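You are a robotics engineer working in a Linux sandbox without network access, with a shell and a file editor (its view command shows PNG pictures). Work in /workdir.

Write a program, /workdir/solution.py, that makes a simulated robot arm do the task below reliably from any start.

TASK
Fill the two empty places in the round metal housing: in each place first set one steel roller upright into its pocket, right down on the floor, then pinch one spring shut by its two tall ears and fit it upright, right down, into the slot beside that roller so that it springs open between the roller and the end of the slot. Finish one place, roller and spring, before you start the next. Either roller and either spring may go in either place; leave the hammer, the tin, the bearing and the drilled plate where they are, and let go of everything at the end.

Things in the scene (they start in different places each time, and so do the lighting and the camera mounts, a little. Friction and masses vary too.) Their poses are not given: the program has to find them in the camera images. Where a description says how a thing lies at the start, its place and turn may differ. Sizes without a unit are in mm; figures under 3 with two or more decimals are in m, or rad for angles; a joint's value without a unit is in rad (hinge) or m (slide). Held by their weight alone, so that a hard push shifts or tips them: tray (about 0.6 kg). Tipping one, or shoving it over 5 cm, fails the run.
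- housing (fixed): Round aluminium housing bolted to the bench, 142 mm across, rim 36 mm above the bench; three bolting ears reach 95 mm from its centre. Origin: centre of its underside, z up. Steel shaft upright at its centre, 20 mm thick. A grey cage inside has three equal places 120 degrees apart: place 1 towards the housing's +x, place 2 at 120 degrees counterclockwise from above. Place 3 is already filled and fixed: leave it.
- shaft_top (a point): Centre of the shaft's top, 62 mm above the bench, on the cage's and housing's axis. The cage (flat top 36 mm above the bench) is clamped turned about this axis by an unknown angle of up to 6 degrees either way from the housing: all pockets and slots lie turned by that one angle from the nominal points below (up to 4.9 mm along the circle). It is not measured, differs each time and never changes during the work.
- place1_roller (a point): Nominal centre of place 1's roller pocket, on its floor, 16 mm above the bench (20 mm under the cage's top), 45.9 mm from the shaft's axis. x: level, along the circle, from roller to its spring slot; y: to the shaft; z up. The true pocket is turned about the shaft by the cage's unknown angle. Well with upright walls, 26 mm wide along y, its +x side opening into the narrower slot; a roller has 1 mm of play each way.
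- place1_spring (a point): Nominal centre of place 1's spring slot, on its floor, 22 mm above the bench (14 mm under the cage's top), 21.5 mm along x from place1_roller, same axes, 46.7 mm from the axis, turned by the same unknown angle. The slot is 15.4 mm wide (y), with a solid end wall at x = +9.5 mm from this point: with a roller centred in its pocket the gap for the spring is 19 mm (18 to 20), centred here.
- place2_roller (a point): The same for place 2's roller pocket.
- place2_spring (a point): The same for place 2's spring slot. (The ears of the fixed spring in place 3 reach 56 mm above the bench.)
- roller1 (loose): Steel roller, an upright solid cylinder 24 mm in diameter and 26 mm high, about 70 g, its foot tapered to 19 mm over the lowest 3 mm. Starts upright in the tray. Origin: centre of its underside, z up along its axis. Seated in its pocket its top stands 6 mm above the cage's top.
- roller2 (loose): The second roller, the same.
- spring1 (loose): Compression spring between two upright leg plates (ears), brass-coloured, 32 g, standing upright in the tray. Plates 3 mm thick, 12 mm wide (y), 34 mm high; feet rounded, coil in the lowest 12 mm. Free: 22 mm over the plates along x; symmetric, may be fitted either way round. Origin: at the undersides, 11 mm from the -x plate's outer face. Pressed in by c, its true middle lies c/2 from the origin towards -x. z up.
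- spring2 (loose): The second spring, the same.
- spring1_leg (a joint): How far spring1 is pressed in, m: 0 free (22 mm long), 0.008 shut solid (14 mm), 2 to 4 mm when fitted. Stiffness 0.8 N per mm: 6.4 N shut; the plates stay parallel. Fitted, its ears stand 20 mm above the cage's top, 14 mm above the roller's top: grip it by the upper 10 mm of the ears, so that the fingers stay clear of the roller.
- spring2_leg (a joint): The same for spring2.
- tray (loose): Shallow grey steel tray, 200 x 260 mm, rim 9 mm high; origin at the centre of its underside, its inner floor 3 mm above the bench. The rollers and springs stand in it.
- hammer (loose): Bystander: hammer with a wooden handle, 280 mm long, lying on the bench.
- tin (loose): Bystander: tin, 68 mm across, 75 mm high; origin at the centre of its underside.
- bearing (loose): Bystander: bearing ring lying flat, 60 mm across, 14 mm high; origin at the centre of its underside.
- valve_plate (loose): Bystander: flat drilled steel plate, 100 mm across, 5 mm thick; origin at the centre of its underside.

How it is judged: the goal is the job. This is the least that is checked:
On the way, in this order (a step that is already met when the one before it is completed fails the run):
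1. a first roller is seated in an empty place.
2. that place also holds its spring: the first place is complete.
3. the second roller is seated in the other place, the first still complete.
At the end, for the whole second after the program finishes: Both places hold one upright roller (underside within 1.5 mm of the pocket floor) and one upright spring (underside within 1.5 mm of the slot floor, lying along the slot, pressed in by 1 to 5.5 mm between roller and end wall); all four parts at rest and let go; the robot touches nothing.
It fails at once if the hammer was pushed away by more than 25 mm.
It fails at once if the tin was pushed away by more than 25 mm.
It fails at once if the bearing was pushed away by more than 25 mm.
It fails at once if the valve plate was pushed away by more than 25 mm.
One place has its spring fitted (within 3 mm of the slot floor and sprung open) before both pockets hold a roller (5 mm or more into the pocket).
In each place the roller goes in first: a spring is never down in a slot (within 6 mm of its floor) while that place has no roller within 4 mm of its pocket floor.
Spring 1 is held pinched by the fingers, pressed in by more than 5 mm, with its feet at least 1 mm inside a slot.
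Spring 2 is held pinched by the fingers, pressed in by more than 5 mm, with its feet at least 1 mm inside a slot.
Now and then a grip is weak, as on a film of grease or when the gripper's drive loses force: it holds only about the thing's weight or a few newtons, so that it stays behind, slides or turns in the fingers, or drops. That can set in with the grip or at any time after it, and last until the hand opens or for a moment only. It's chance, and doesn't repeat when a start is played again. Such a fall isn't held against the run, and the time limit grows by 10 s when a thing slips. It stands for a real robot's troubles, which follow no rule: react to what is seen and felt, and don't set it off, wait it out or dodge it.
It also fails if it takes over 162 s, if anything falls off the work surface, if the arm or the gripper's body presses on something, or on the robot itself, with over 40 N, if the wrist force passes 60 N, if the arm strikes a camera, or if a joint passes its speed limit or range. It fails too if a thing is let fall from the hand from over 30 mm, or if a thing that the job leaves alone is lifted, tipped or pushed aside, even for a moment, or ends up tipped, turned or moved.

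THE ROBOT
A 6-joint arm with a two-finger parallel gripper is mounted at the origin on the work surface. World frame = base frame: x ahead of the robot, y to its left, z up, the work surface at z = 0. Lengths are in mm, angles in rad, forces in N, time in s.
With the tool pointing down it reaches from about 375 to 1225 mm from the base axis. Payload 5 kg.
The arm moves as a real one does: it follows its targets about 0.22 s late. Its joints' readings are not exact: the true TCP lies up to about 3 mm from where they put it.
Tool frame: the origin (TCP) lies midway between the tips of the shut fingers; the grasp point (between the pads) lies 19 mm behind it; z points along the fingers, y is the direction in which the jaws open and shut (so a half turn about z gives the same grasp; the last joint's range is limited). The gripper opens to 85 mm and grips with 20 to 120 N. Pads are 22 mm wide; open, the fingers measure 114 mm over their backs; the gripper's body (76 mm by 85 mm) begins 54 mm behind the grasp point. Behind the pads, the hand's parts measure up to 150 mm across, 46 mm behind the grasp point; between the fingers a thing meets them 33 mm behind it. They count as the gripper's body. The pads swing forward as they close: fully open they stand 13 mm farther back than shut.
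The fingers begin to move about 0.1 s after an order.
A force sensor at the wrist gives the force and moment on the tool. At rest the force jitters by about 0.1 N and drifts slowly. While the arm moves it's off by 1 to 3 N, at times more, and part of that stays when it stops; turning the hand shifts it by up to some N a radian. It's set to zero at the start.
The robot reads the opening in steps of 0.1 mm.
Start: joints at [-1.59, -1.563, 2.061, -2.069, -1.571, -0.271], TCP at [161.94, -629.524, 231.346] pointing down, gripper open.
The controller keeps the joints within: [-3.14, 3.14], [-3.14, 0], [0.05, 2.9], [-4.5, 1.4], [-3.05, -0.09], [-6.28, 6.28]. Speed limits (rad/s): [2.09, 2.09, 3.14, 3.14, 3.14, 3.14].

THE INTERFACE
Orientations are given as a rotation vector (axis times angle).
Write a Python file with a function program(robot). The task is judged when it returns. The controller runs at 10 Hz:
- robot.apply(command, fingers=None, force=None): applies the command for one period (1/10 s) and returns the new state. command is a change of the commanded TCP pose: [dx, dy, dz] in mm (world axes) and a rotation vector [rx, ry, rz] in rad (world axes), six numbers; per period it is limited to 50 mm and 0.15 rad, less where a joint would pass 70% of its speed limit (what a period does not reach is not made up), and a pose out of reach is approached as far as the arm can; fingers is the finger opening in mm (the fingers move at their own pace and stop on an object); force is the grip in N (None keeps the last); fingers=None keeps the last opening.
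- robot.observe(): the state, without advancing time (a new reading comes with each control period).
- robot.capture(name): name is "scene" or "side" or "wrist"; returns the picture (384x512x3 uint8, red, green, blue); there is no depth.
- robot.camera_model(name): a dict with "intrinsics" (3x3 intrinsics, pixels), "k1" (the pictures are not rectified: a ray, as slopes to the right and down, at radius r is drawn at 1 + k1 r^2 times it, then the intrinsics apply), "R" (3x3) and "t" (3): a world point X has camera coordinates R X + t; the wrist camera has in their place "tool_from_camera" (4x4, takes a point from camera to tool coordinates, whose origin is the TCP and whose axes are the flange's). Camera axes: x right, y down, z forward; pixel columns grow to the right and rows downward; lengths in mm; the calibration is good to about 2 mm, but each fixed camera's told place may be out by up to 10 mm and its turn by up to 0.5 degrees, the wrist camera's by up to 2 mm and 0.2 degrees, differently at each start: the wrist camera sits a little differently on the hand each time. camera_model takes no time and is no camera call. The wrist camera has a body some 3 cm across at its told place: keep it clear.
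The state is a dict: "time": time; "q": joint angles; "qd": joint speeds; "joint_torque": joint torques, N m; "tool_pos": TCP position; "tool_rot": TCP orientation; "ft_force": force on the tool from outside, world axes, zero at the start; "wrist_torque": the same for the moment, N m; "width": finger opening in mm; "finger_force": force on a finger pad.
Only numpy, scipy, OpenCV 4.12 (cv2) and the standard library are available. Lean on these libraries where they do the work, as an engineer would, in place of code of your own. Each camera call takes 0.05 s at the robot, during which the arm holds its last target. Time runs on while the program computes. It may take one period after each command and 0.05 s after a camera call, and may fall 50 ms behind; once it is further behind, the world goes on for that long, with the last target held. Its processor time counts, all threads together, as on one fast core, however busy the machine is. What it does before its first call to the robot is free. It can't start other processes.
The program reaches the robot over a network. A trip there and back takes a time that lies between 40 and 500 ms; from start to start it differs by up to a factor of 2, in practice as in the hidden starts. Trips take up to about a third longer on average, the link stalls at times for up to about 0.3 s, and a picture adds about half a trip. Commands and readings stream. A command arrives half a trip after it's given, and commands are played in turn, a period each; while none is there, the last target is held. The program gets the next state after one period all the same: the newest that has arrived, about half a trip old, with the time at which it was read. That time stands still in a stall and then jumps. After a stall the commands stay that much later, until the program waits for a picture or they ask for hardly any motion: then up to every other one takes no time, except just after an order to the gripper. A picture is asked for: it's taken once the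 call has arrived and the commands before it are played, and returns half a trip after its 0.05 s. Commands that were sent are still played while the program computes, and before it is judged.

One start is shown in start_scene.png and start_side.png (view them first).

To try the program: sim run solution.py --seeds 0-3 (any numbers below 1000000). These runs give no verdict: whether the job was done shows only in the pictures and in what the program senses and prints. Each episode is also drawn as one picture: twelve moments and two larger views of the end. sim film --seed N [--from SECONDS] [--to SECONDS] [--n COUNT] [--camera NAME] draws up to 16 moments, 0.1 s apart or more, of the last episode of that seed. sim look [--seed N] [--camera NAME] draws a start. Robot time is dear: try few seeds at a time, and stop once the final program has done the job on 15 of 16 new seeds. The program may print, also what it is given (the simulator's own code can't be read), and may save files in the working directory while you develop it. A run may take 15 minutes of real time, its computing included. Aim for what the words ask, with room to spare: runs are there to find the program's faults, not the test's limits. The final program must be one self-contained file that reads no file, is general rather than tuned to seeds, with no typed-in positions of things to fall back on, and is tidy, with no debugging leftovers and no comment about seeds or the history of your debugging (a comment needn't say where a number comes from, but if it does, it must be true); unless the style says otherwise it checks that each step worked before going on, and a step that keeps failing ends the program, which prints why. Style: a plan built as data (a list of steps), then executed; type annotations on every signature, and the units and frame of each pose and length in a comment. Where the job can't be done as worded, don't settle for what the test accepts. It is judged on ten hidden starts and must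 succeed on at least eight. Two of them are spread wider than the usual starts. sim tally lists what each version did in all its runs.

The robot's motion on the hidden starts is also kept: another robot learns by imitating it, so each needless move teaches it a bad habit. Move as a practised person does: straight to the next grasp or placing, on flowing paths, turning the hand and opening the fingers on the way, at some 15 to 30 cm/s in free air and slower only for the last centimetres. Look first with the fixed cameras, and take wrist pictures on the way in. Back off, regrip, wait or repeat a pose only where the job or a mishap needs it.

View /workdir/start_scene.png

View /workdir/start_side.png

```bash
cd /workdir; ls -la; sim --help; sim run --help; sim look --help; sim film --help; nproc; python3 -c "import cv2,scipy,numpy,sys;print(cv2.__version__,scipy.__version__,numpy.__version__,sys.version)"
```

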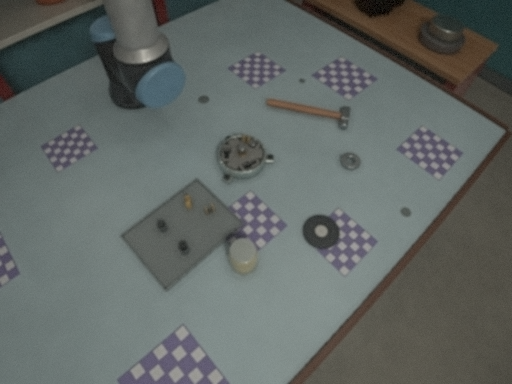

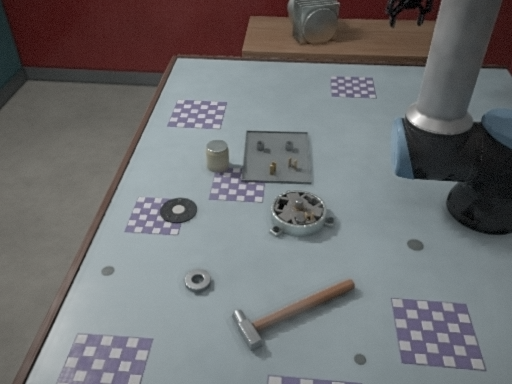

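```text
total 516
drwxr-xr-x  3 agent agent   4096 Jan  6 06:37 .
drwxr-xr-x 23 root  root    4096 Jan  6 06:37 ..
drwxr-xr-x  2 agent agent   4096 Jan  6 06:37 pics
-rw-r--r--  1 agent agent 259667 Jan  1  1970 start_scene.png
-rw-r--r--  1 agent agent 251645 Jan  1  1970 start_side.png
usage: sim [-h] {run,look,film,tally} ...

positional arguments:
  {run,look,film,tally}

options:
  -h, --help            show this help message and exit
usage: sim run [-h] [--seeds SEEDS] [--film] program

positional arguments:
  program

options:
  -h, --help     show this help message and exit
  --seeds SEEDS
  --film
usage: sim look [-h] [--seed SEED] [--camera CAMERA]

options:
  -h, --help       show this help message and exit
  --seed SEED
  --camera CAMERA
usage: sim film [-h] [--seed SEED] [--from START] [--to STOP] [--n N]
                [--camera CAMERA]

options:
  -h, --help       show this help message and exit
  --seed SEED
  --from START
  --to STOP
  --n N
  --camera CAMERA
4
4.12.0 1.16.1 2.3.5 3.13.15 (main, Aug  5 2026, 12:25:43) [GCC 15.3.0]
```

```bash
cd /workdir; mkdir -p dev data; cat > dev/p0.py <<'E'
import numpy as np, cv2, pickle, time, os
def program(robot):
    s=robot.observe(); print(s)
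    d={'s':s}
    for n in ['scene','side','wrist']:
        m=robot.camera_model(n); print(n,m); d[n+'_m']=m
        d[n]=robot.capture(n); print(robot.observe()['time'])
    k=len([f for f in os.listdir('data') if f.startswith('start')])
    pickle.dump(d,open(f'data/start{k}.pkl','wb'))
E
sim run dev/p0.py --seeds 0-1; ls pics data; for i in 2 3; do sim look --seed $i; done
```

```text
seed 0: ran (3.47 s)
  peaks (forces smoothed over 0.04 s; joint_speed as a share of its limit): {'wrist_N': 0.04, 'joint_speed': 0.0}
  printed:
    {'time': 0.0, 'q': array([-1.59001802, -1.56330987,  2.06123419, -2.06879304, -1.57080061,
           -0.27104671]), 'qd': array([ 0.00111206, -0.00010804, -0.00081803, -0.00158355,  0.00038766,
           -0.0004899 ]), 'joint_torque': array([ 3.95560637e-02, -4.19123555e+01, -4.14613583e+01, -4.16253326e+00,
           -1.36899765e-02,  1.84055271e-02]), 'tool_pos': array([ 161.92925649, -629.50558036,  231.33023676]), 'tool_rot': array([ 2.48277628e+00, -1.92484949e+00,  6.25384417e-05]), 'ft_force': array([0., 0., 0.]), 'wrist_torque': array([-5.46733843e-05, -7.69271984e-04,  4.65340623e-04]), 'finger_force': 0.0, 'width': 85.422}
    scene {'intrinsics': array([[329.5881127 ,   0.        , 255.24451295],
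           [  0.        , 329.5881127 , 181.09951299],
           [  0.        ,   0.        ,   1.        ]]), 'k1': -0.07923144386974211, 'R': array([[ 0.70055444,  0.71359643,  0.00189933],
           [ 0.61423344, -0.60164836, -0.51062367],
           [-0.3632365 ,  0.35888631, -0.85980222]]), 't': array([-438.43253601, -334.77864493, 1179.03961576])}
    0.5
    side {'intrinsics': array([[508.03881101,   0.        , 248.75090856],
           [  0.        , 508.03881101, 183.66051343],
           [  0.        ,   0.        ,   1.        ]]), 'k1': 0.052973790325748484, 'R': array([[-0.99427775, -0.10514463,  0.01887763],
           [-0.07955635,  0.61088162, -0.78771469],
           [ 0.07129197, -0.78470902, -0.61575093]]), 't': array([ 621.39401546,   95.2970948 , 1341.08506402])}
    1.2
    wrist {'intrinsics': array([[284.9567112 ,   0.        , 254.87692357],
           [  0.        , 284.9567112 , 188.45215738],
           [  0.        ,   0.        ,   1.        ]]), 'k1': 0.005463297730262487, 'tool_from_camera': array([[-8.92876465e-04, -9.45121404e-01, -3.26718127e-01,
             8.46819563e+01],
           [ 9.99999501e-01, -6.97790392e-04, -7.14314160e-04,
             5.13957412e+00],
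           [ 4.47132832e-04, -3.26718602e-01,  9.45121556e-01,
            -1.42576452e+02],
           [ 0.00000000e+00,  0.00000000e+00,  0.00000000e+00,
             1.00000000e+00]])}
    1.9167
seed 1: ran (3.56 s)
  peaks (forces smoothed over 0.04 s; joint_speed as a share of its limit): {'wrist_N': 0.04, 'joint_speed': 0.0}
  printed:
    {'time': 0.0, 'q': array([-1.5899962 , -1.56328988,  2.06120377, -2.06881475, -1.57079444,
           -0.27098901]), 'qd': array([ 8.81586452e-05,  6.13737619e-04, -5.99649701e-04, -1.02893917e-03,
            3.23686501e-03,  8.02031839e-04]), 'joint_torque': array([ 4.95473317e-02, -4.19727727e+01, -4.14385547e+01, -4.15569095e+00,
            3.72233017e-02,  4.28814012e-02]), 'tool_pos': array([ 161.94430635, -629.52649654,  231.33923554]), 'tool_rot': array([ 2.48272428e+00, -1.92488050e+00,  1.00468887e-04]), 'ft_force': array([0., 0., 0.]), 'wrist_torque': array([0.0089163 , 0.00594386, 0.00335976]), 'finger_force': 0.0, 'width': 85.422}
    scene {'intrinsics': array([[329.5881127 ,   0.        , 255.24451295],
           [  0.        , 329.5881127 , 181.09951299],
           [  0.        ,   0.        ,   1.        ]]), 'k1': -0.07923144386974211, 'R': array([[ 0.72434629,  0.68939127,  0.0078825 ],
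           [ 0.58122735, -0.60446893, -0.54478627],
           [-0.37080617,  0.39919544, -0.83853788]]), 't': array([-462.4012322 , -313.63699092, 1155.15657255])}
    0.5083
    side {'intrinsics': array([[508.03881101,   0.        , 248.75090856],
           [  0.        , 508.03881101, 183.66051343],
           [  0.        ,   0.        ,   1.        ]]), 'k1': 0.052973790325748484, 'R': array([[-0.99713995, -0.07390407, -0.01581487],
           [-0.03334703,  0.61801222, -0.78546093],
           [ 0.06782254, -0.78268709, -0.61870916]]), 't': array([ 621.60016168,   64.34971459, 1363.54080452])}
    1.225
    wrist {'intrinsics': array([[284.9567112 ,   0.        , 254.87692357],
           [  0.        , 284.9567112 , 188.45215738],
           [  0.        ,   0.        ,   1.        ]]), 'k1': 0.005463297730262487, 'tool_from_camera': array([[-8.92876465e-04, -9.45121404e-01, -3.26718127e-01,
             8.46819725e+01],
           [ 9.99999501e-01, -6.97790392e-04, -7.14314160e-04,
             5.13957120e+00],
           [ 4.47132832e-04, -3.26718602e-01,  9.45121556e-01,
            -1.42576643e+02],
           [ 0.00000000e+00,  0.00000000e+00,  0.00000000e+00,
             1.00000000e+00]])}
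    2.0083
2 run
data:
start0.pkl
start1.pkl

pics:
picture: /workdir/pics/look_1.png
picture: /workdir/pics/look_2.png
```

```bash
cd /workdir; for i in 4 5 6 7 8 9 10 11; do sim look --seed $i; done; ls pics; python3 -c "
import cv2,glob
for f in sorted(glob.glob('pics/*')): print(f,cv2.imread(f).shape)"
```

View /workdir/pics/look_1.png

```text
picture: /workdir/pics/look_3.png
picture: /workdir/pics/look_4.png
picture: /workdir/pics/look_5.png
picture: /workdir/pics/look_6.png
picture: /workdir/pics/look_7.png
picture: /workdir/pics/look_8.png
picture: /workdir/pics/look_9.png
picture: /workdir/pics/look_10.png
look_1.png
look_10.png
look_2.png
look_3.png
look_4.png
look_5.png
look_6.png
look_7.png
look_8.png
look_9.png
pics/look_1.png (384, 512, 3)
pics/look_10.png (384, 512, 3)
pics/look_2.png (384, 512, 3)
pics/look_3.png (384, 512, 3)
pics/look_4.png (384, 512, 3)
pics/look_5.png (384, 512, 3)
pics/look_6.png (384, 512, 3)
pics/look_7.png (384, 512, 3)
pics/look_8.png (384, 512, 3)
pics/look_9.png (384, 512, 3)
```

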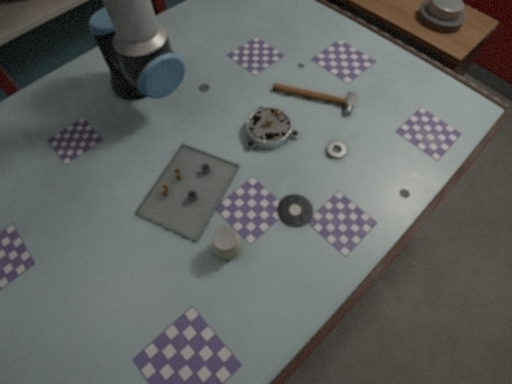

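```bash
cd /workdir; for i in 2 3 4 5 6 7 8 9 10 11 12 13; do sim look --seed $i --camera side; done >/dev/null; python3 -c "
import cv2,numpy as np
a=[cv2.resize(cv2.imread(f'pics/look_{i}.png')[70:310,90:410],None,fx=1.5,fy=1.5,interpolation=cv2.INTER_CUBIC) for i in range(2,11)]
cv2.imwrite('m1.png',np.vstack([np.hstack(a[i:i+3]) for i in (0,3,6)]))
a=[cv2.resize(cv2.imread(f'pics/look_{i}.png')[90:290,140:400],None,fx=1.8,fy=1.8,interpolation=cv2.INTER_CUBIC) for i in range(11,23)]
cv2.imwrite('m2.png',np.vstack([np.hstack(a[i:i+4]) for i in (0,4,8)]))
"
```

View /workdir/m1.png

View /workdir/m2.png

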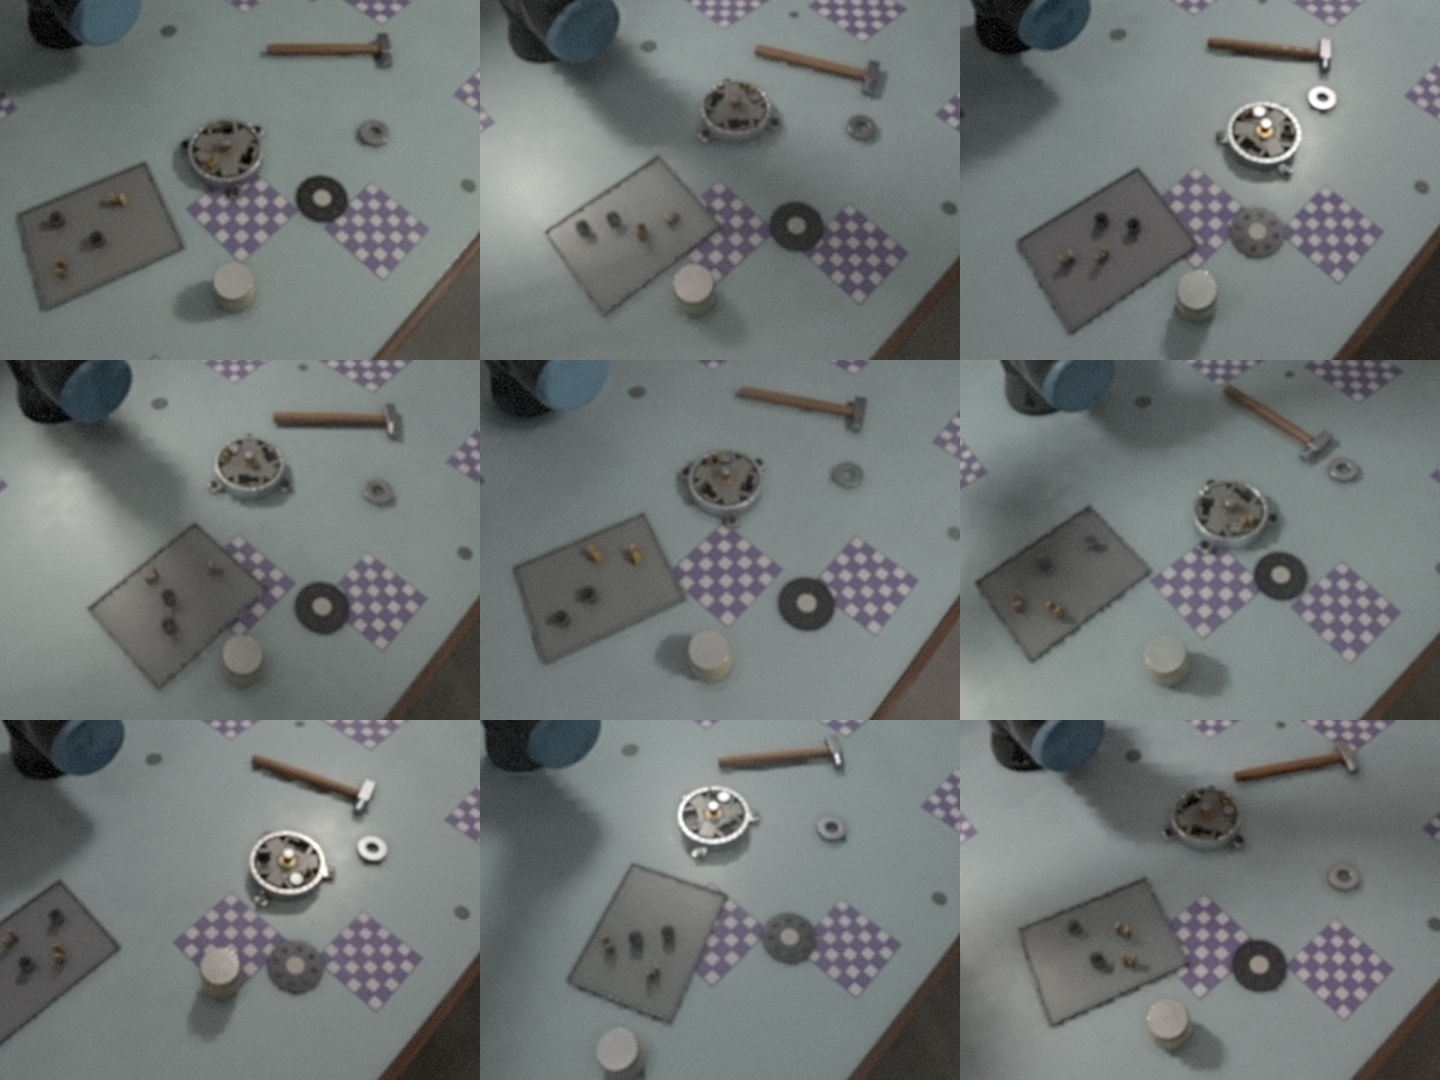

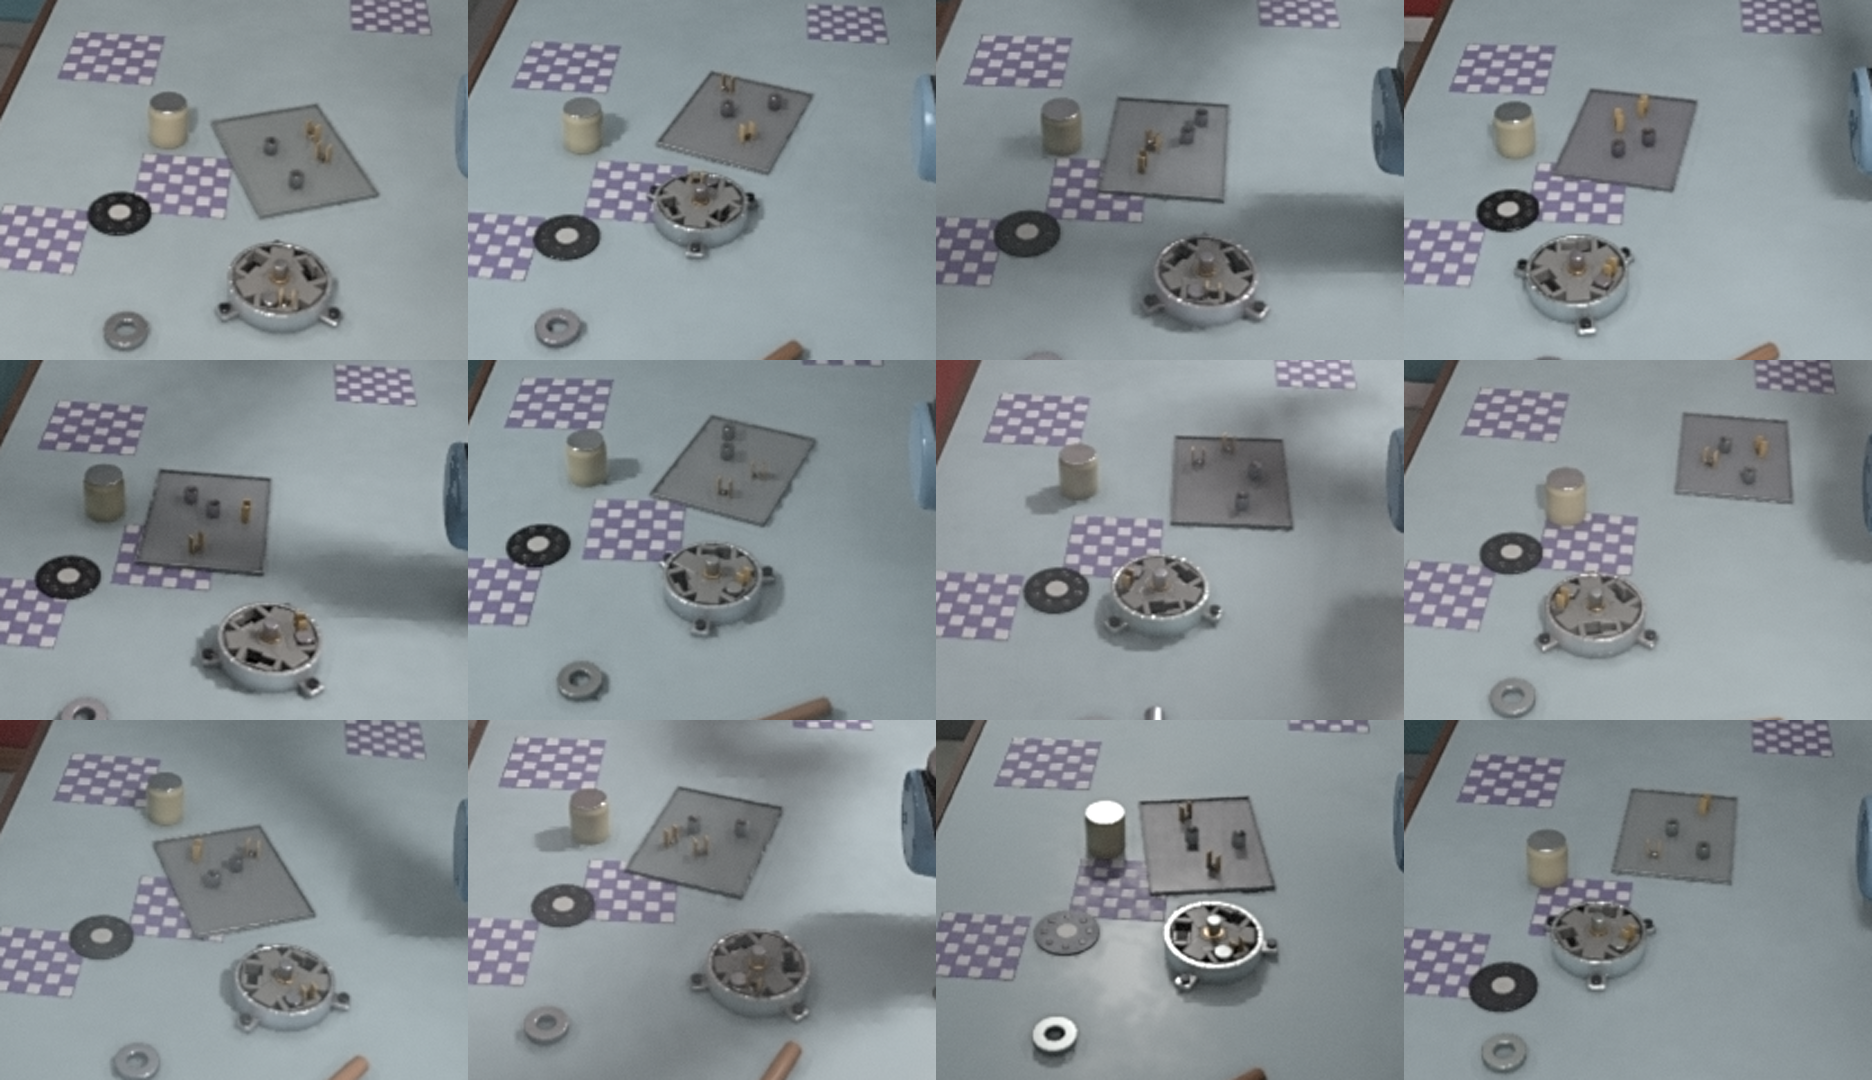

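```bash
cd /workdir; cat > dev/u.py <<'E'
import numpy as np, cv2, pickle
from scipy.spatial.transform import Rotation as Ro
def proj(m,R,t,X):
    c=X@R.T+t; s=c[...,:2]/c[...,2:]; s=s*(1+m['k1']*(s**2).sum(-1,keepdims=True)); K=m['intrinsics']
    return s*[K[0,0],K[1,1]]+K[:2,2]
def wristRt(m,s):
    T=np.eye(4);T[:3,:3]=Ro.from_rotvec(s['tool_rot']).as_matrix();T[:3,3]=s['tool_pos']
    C=np.linalg.inv(T@m['tool_from_camera']);return C[:3,:3],C[:3,3]
def ortho(img,m,R,t,c,half,res,z,yaw=0):
    g=np.arange(-half,half,res);u,v=np.meshgrid(g,-g)
    X=np.stack([c[0]+u*np.cos(yaw)-v*np.sin(yaw),c[1]+u*np.sin(yaw)+v*np.cos(yaw),0*u+z],-1)
    p=proj(m,R,t,X).astype(np.float32);return cv2.remap(img,p[...,0],p[...,1],cv2.INTER_CUBIC)
E
python3 -c "
import sys;sys.path.insert(0,'dev')
from u import *
rows=[]
for k in (0,1):
    d=pickle.load(open(f'data/start{k}.pkl','rb'))
    rows.append(np.hstack([ortho(d[n],d[n+'_m'],d[n+'_m']['R'],d[n+'_m']['t'],(600,0),400,1.25,20) for n in ('scene','side')]+[cv2.resize(d['wrist'],(640,640))]))
cv2.imwrite('m1.png',np.vstack(rows)[...,::-1])
"
```

View /workdir/m1.png

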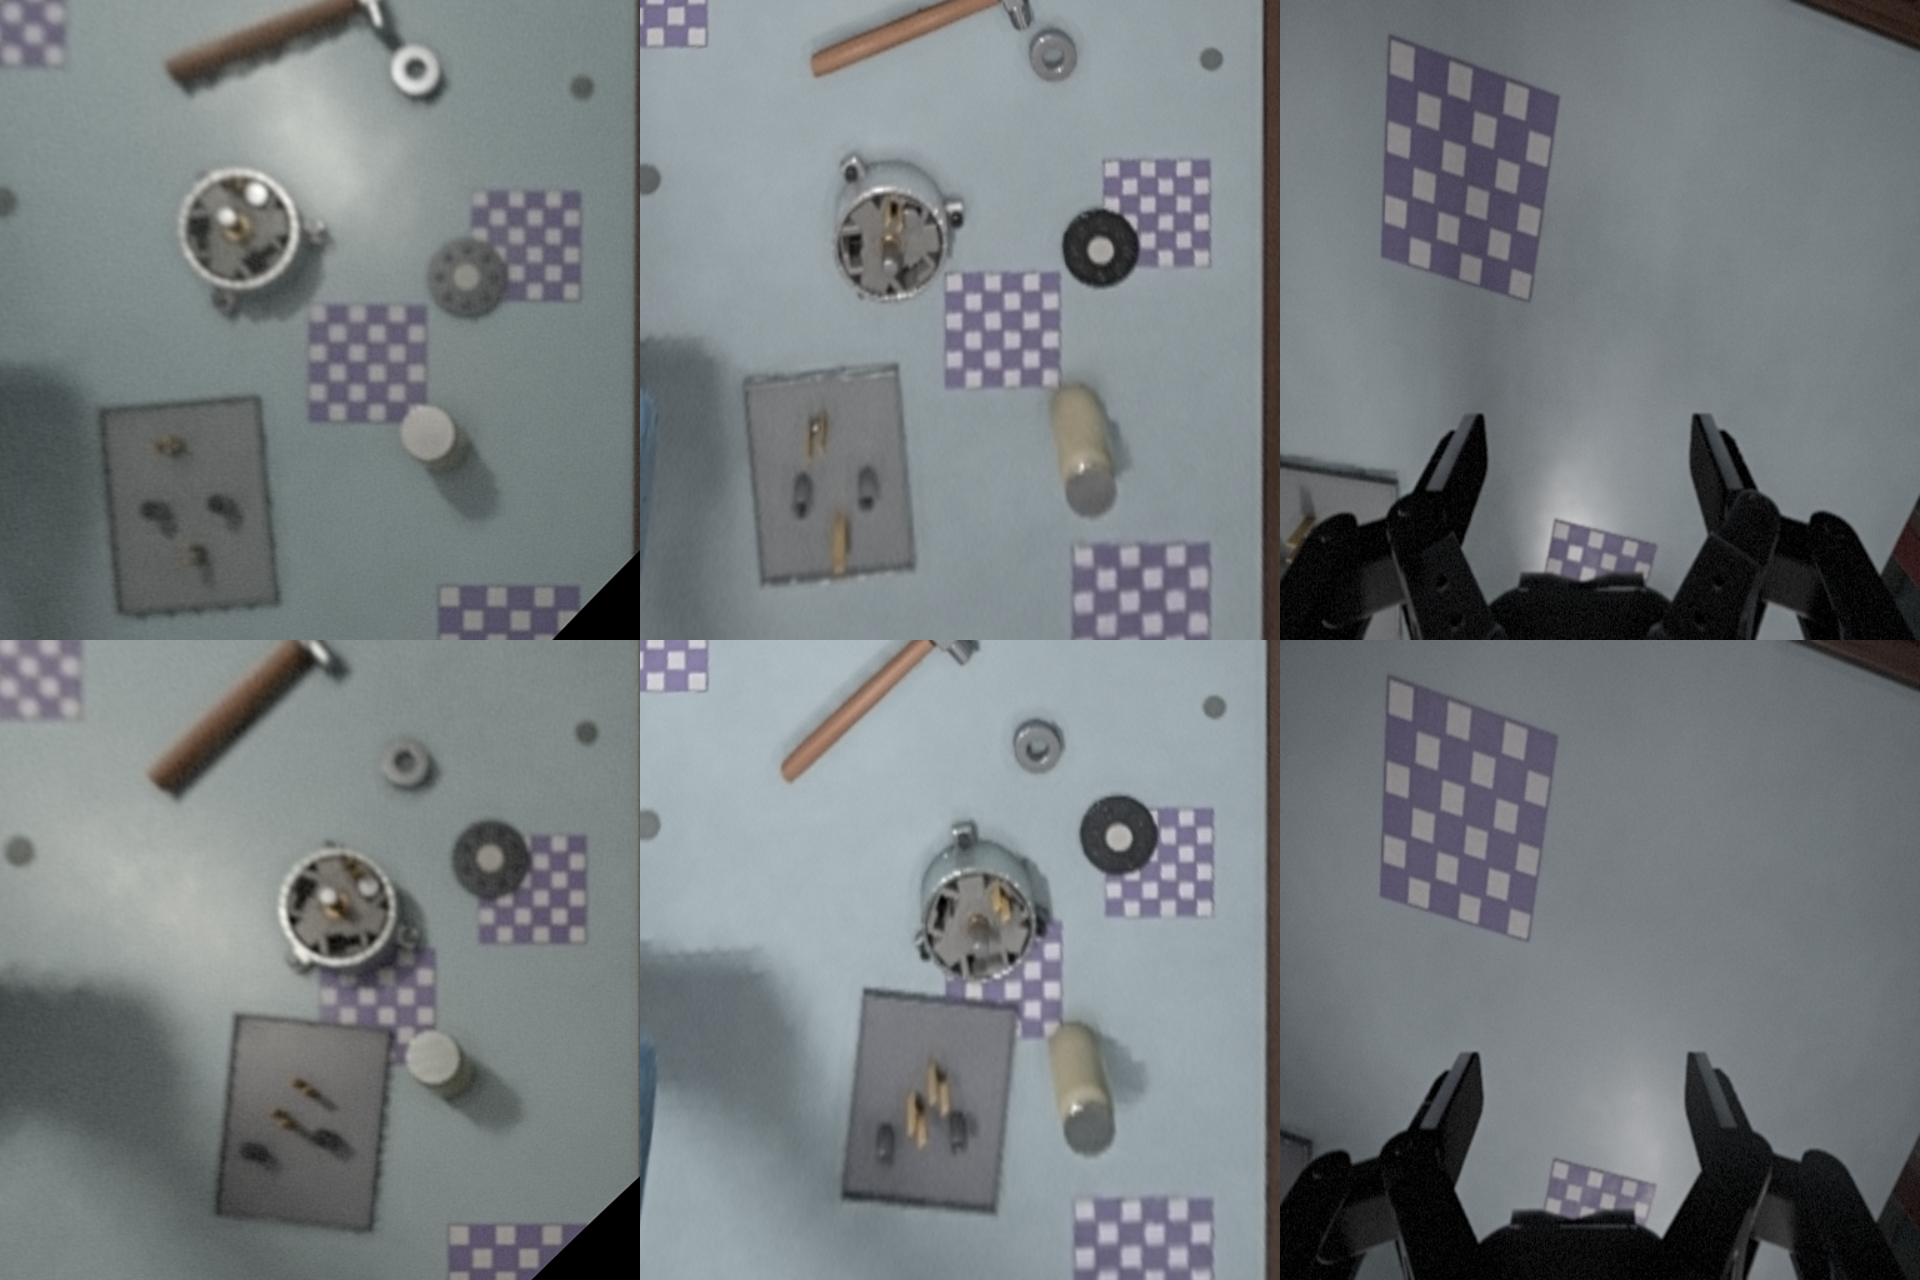

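```bash
cd /workdir; cat > dev/p1.py <<'E'
import numpy as np, cv2, pickle, time, os
from scipy.spatial.transform import Rotation as Ro
def program(robot):
    s=robot.observe()
    k=0 if abs(robot.camera_model('scene')['t'][0]+438.43)<.1 else 1
    H=[(500,110),(622,65)][k];T=[(437,-231),(581,-202)][k]
    P=np.array(s['tool_pos']);R=Ro.from_rotvec(s['tool_rot']);yaw=np.arctan2(*R.as_matrix()[1::-1,0])
    log=[];shots=[]
    def go(p,y,f=None,v=250):
        nonlocal P,R,yaw
        p=np.array(p,float);n=int(max(np.linalg.norm(p-P)/v*15,abs(y-yaw)*12,4));P0=P.copy();y0=yaw
        for i in range(1,n+1):
            u=i/n;u=u*u*(3-2*u);q=P0+(p-P0)*u;yaw=y0+(y-y0)*u
            Rn=Ro.from_euler('z',yaw)*Ro.from_euler('x',np.pi)
            s=robot.apply(np.r_[q-P,(Rn*R.inv()).as_rotvec()],f);P=q;R=Rn;log.append((P.copy(),yaw,s))
        for i in range(8): log.append((P.copy(),yaw,robot.apply(np.zeros(6))))
        im=robot.capture('wrist');s=robot.observe();shots.append((im,s));print(P,s['tool_pos']-P,s['width'],s['ft_force'],s['time'])
    go([T[0],T[1],150],-1.3);go([T[0],T[1],70],-1.3,45);go([T[0],T[1],70],0,45)
    go([H[0],H[1],130],0,30);go([H[0]-50,H[1],80],0,85);go([H[0],H[1]-50,80],np.pi/2,85);go([H[0]+50,H[1],80],np.pi,85);go([H[0]+45,H[1],75],np.pi,14);go([H[0]+45,H[1],75],np.pi,0)
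    pickle.dump(dict(m=robot.camera_model('wrist'),shots=shots,log=log),open(f'data/ex{k}.pkl','wb'))
E
sim run dev/p1.py --seeds 0-1; python3 -c "
import sys;sys.path.insert(0,'dev')
from u import *
for k in (0,1):
    d=pickle.load(open(f'data/ex{k}.pkl','rb'));a=[cv2.resize(s[0],None,fx=1.25,fy=1.25,interpolation=cv2.INTER_CUBIC) for s in d['shots']]
    cv2.imwrite(f'm{k+1}.png',np.vstack([np.hstack(a[i:i+3]) for i in (0,3,6)])[...,::-1])
"
```

View /workdir/m1.png

View /workdir/m2.png

```text
seed 0: ran (26.99 s)
  peaks (forces smoothed over 0.04 s; joint_speed as a share of its limit): {'wrist_N': 1.47, 'joint_speed': 0.43}
  printed:
    [ 437. -231.  150.] [ 0.0109376   0.00328837 -0.0079221 ] 85.422 [-0.52351213  0.07978201 -0.22073166] 4.2083
    [ 437. -231.   70.] [ 0.01308077 -0.03944083  0.02458638] 44.988 [-0.12261142  0.08980821 -0.1655676 ] 6.225
    [ 437. -231.   70.] [ 0.01622584 -0.01558587  0.01052609] 44.988 [-1.07252609 -0.36336955  0.0328547 ] 9.2583
    [500. 110. 130.] [ 0.03210884 -0.01949982  0.0288378 ] 29.945999999999998 [-1.02329362 -0.25820128 -0.0372506 ] 12.9583
    [450. 110.  80.] [-0.02216002 -0.02361445  0.00193791] 85.008 [-0.91103806 -0.55567541  0.00824998] 14.9167
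    [500.  60.  80.] [ 0.03210898 -0.03939167  0.02981612] 85.008 [-1.05708151 -1.4079734  -0.54344571] 18.275
    [550. 110.  80.] [ 0.02220028 -0.01076579  0.0310482 ] 85.008 [ 0.18085268 -1.01646456 -0.01816403] 21.625
    [545. 110.  75.] [ 0.01491229 -0.01664116  0.02713577] 13.937999999999999 [ 0.57429178 -0.90725915 -0.05914138] 23.5333
    [545. 110.  75.] [ 0.01955847 -0.01214747  0.04627635] 0.0 [ 0.64719331 -0.92305041 -0.12127109] 25.475
seed 1: ran (27.65 s)
  peaks (forces smoothed over 0.04 s; joint_speed as a share of its limit): {'wrist_N': 1.59, 'joint_speed': 0.42}
  printed:
    [ 581. -202.  150.] [-0.00483701  0.00277309  0.00282718] 85.422 [-0.22109096  0.07307887 -0.17775667] 4.975
    [ 581. -202.   70.] [ 0.00305582 -0.01333269  0.00285067] 44.988 [0.00342238 0.32024056 0.1772104 ] 6.9667
    [ 581. -202.   70.] [-0.00037914 -0.01339315  0.01518201] 44.988 [0.23618453 0.98520765 0.23321229] 10.0917
    [622.  65. 130.] [0.01798247 0.00910028 0.0202951 ] 29.945999999999998 [0.13610647 0.83696908 0.28034766] 13.3083
    [572.  65.  80.] [-0.02664647  0.0194176  -0.01182752] 85.008 [0.29879203 0.93826339 0.07856871] 15.3
    [622.  15.  80.] [ 0.00671924 -0.00303281  0.04460876] 85.008 [-0.66704904  1.04645602  0.04877406] 18.725
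    [672.  65.  80.] [-0.00623061  0.01946498 -0.00312771] 85.008 [-0.85190749  0.41958547  0.1398039 ] 22.1167
    [667.  65.  75.] [0.00954944 0.0119947  0.01974826] 13.937999999999999 [-0.44711285  0.46939697  0.09991998] 24.0583
    [667.  65.  75.] [ 0.00792026 -0.0070157   0.00187679] 0.0 [-0.45133313  0.44129546  0.1591196 ] 26.1083
seed 0 drawn, picture: /workdir/pics/film_4_0.png
seed 1 drawn, picture: /workdir/pics/film_4_1.png
2 run
```

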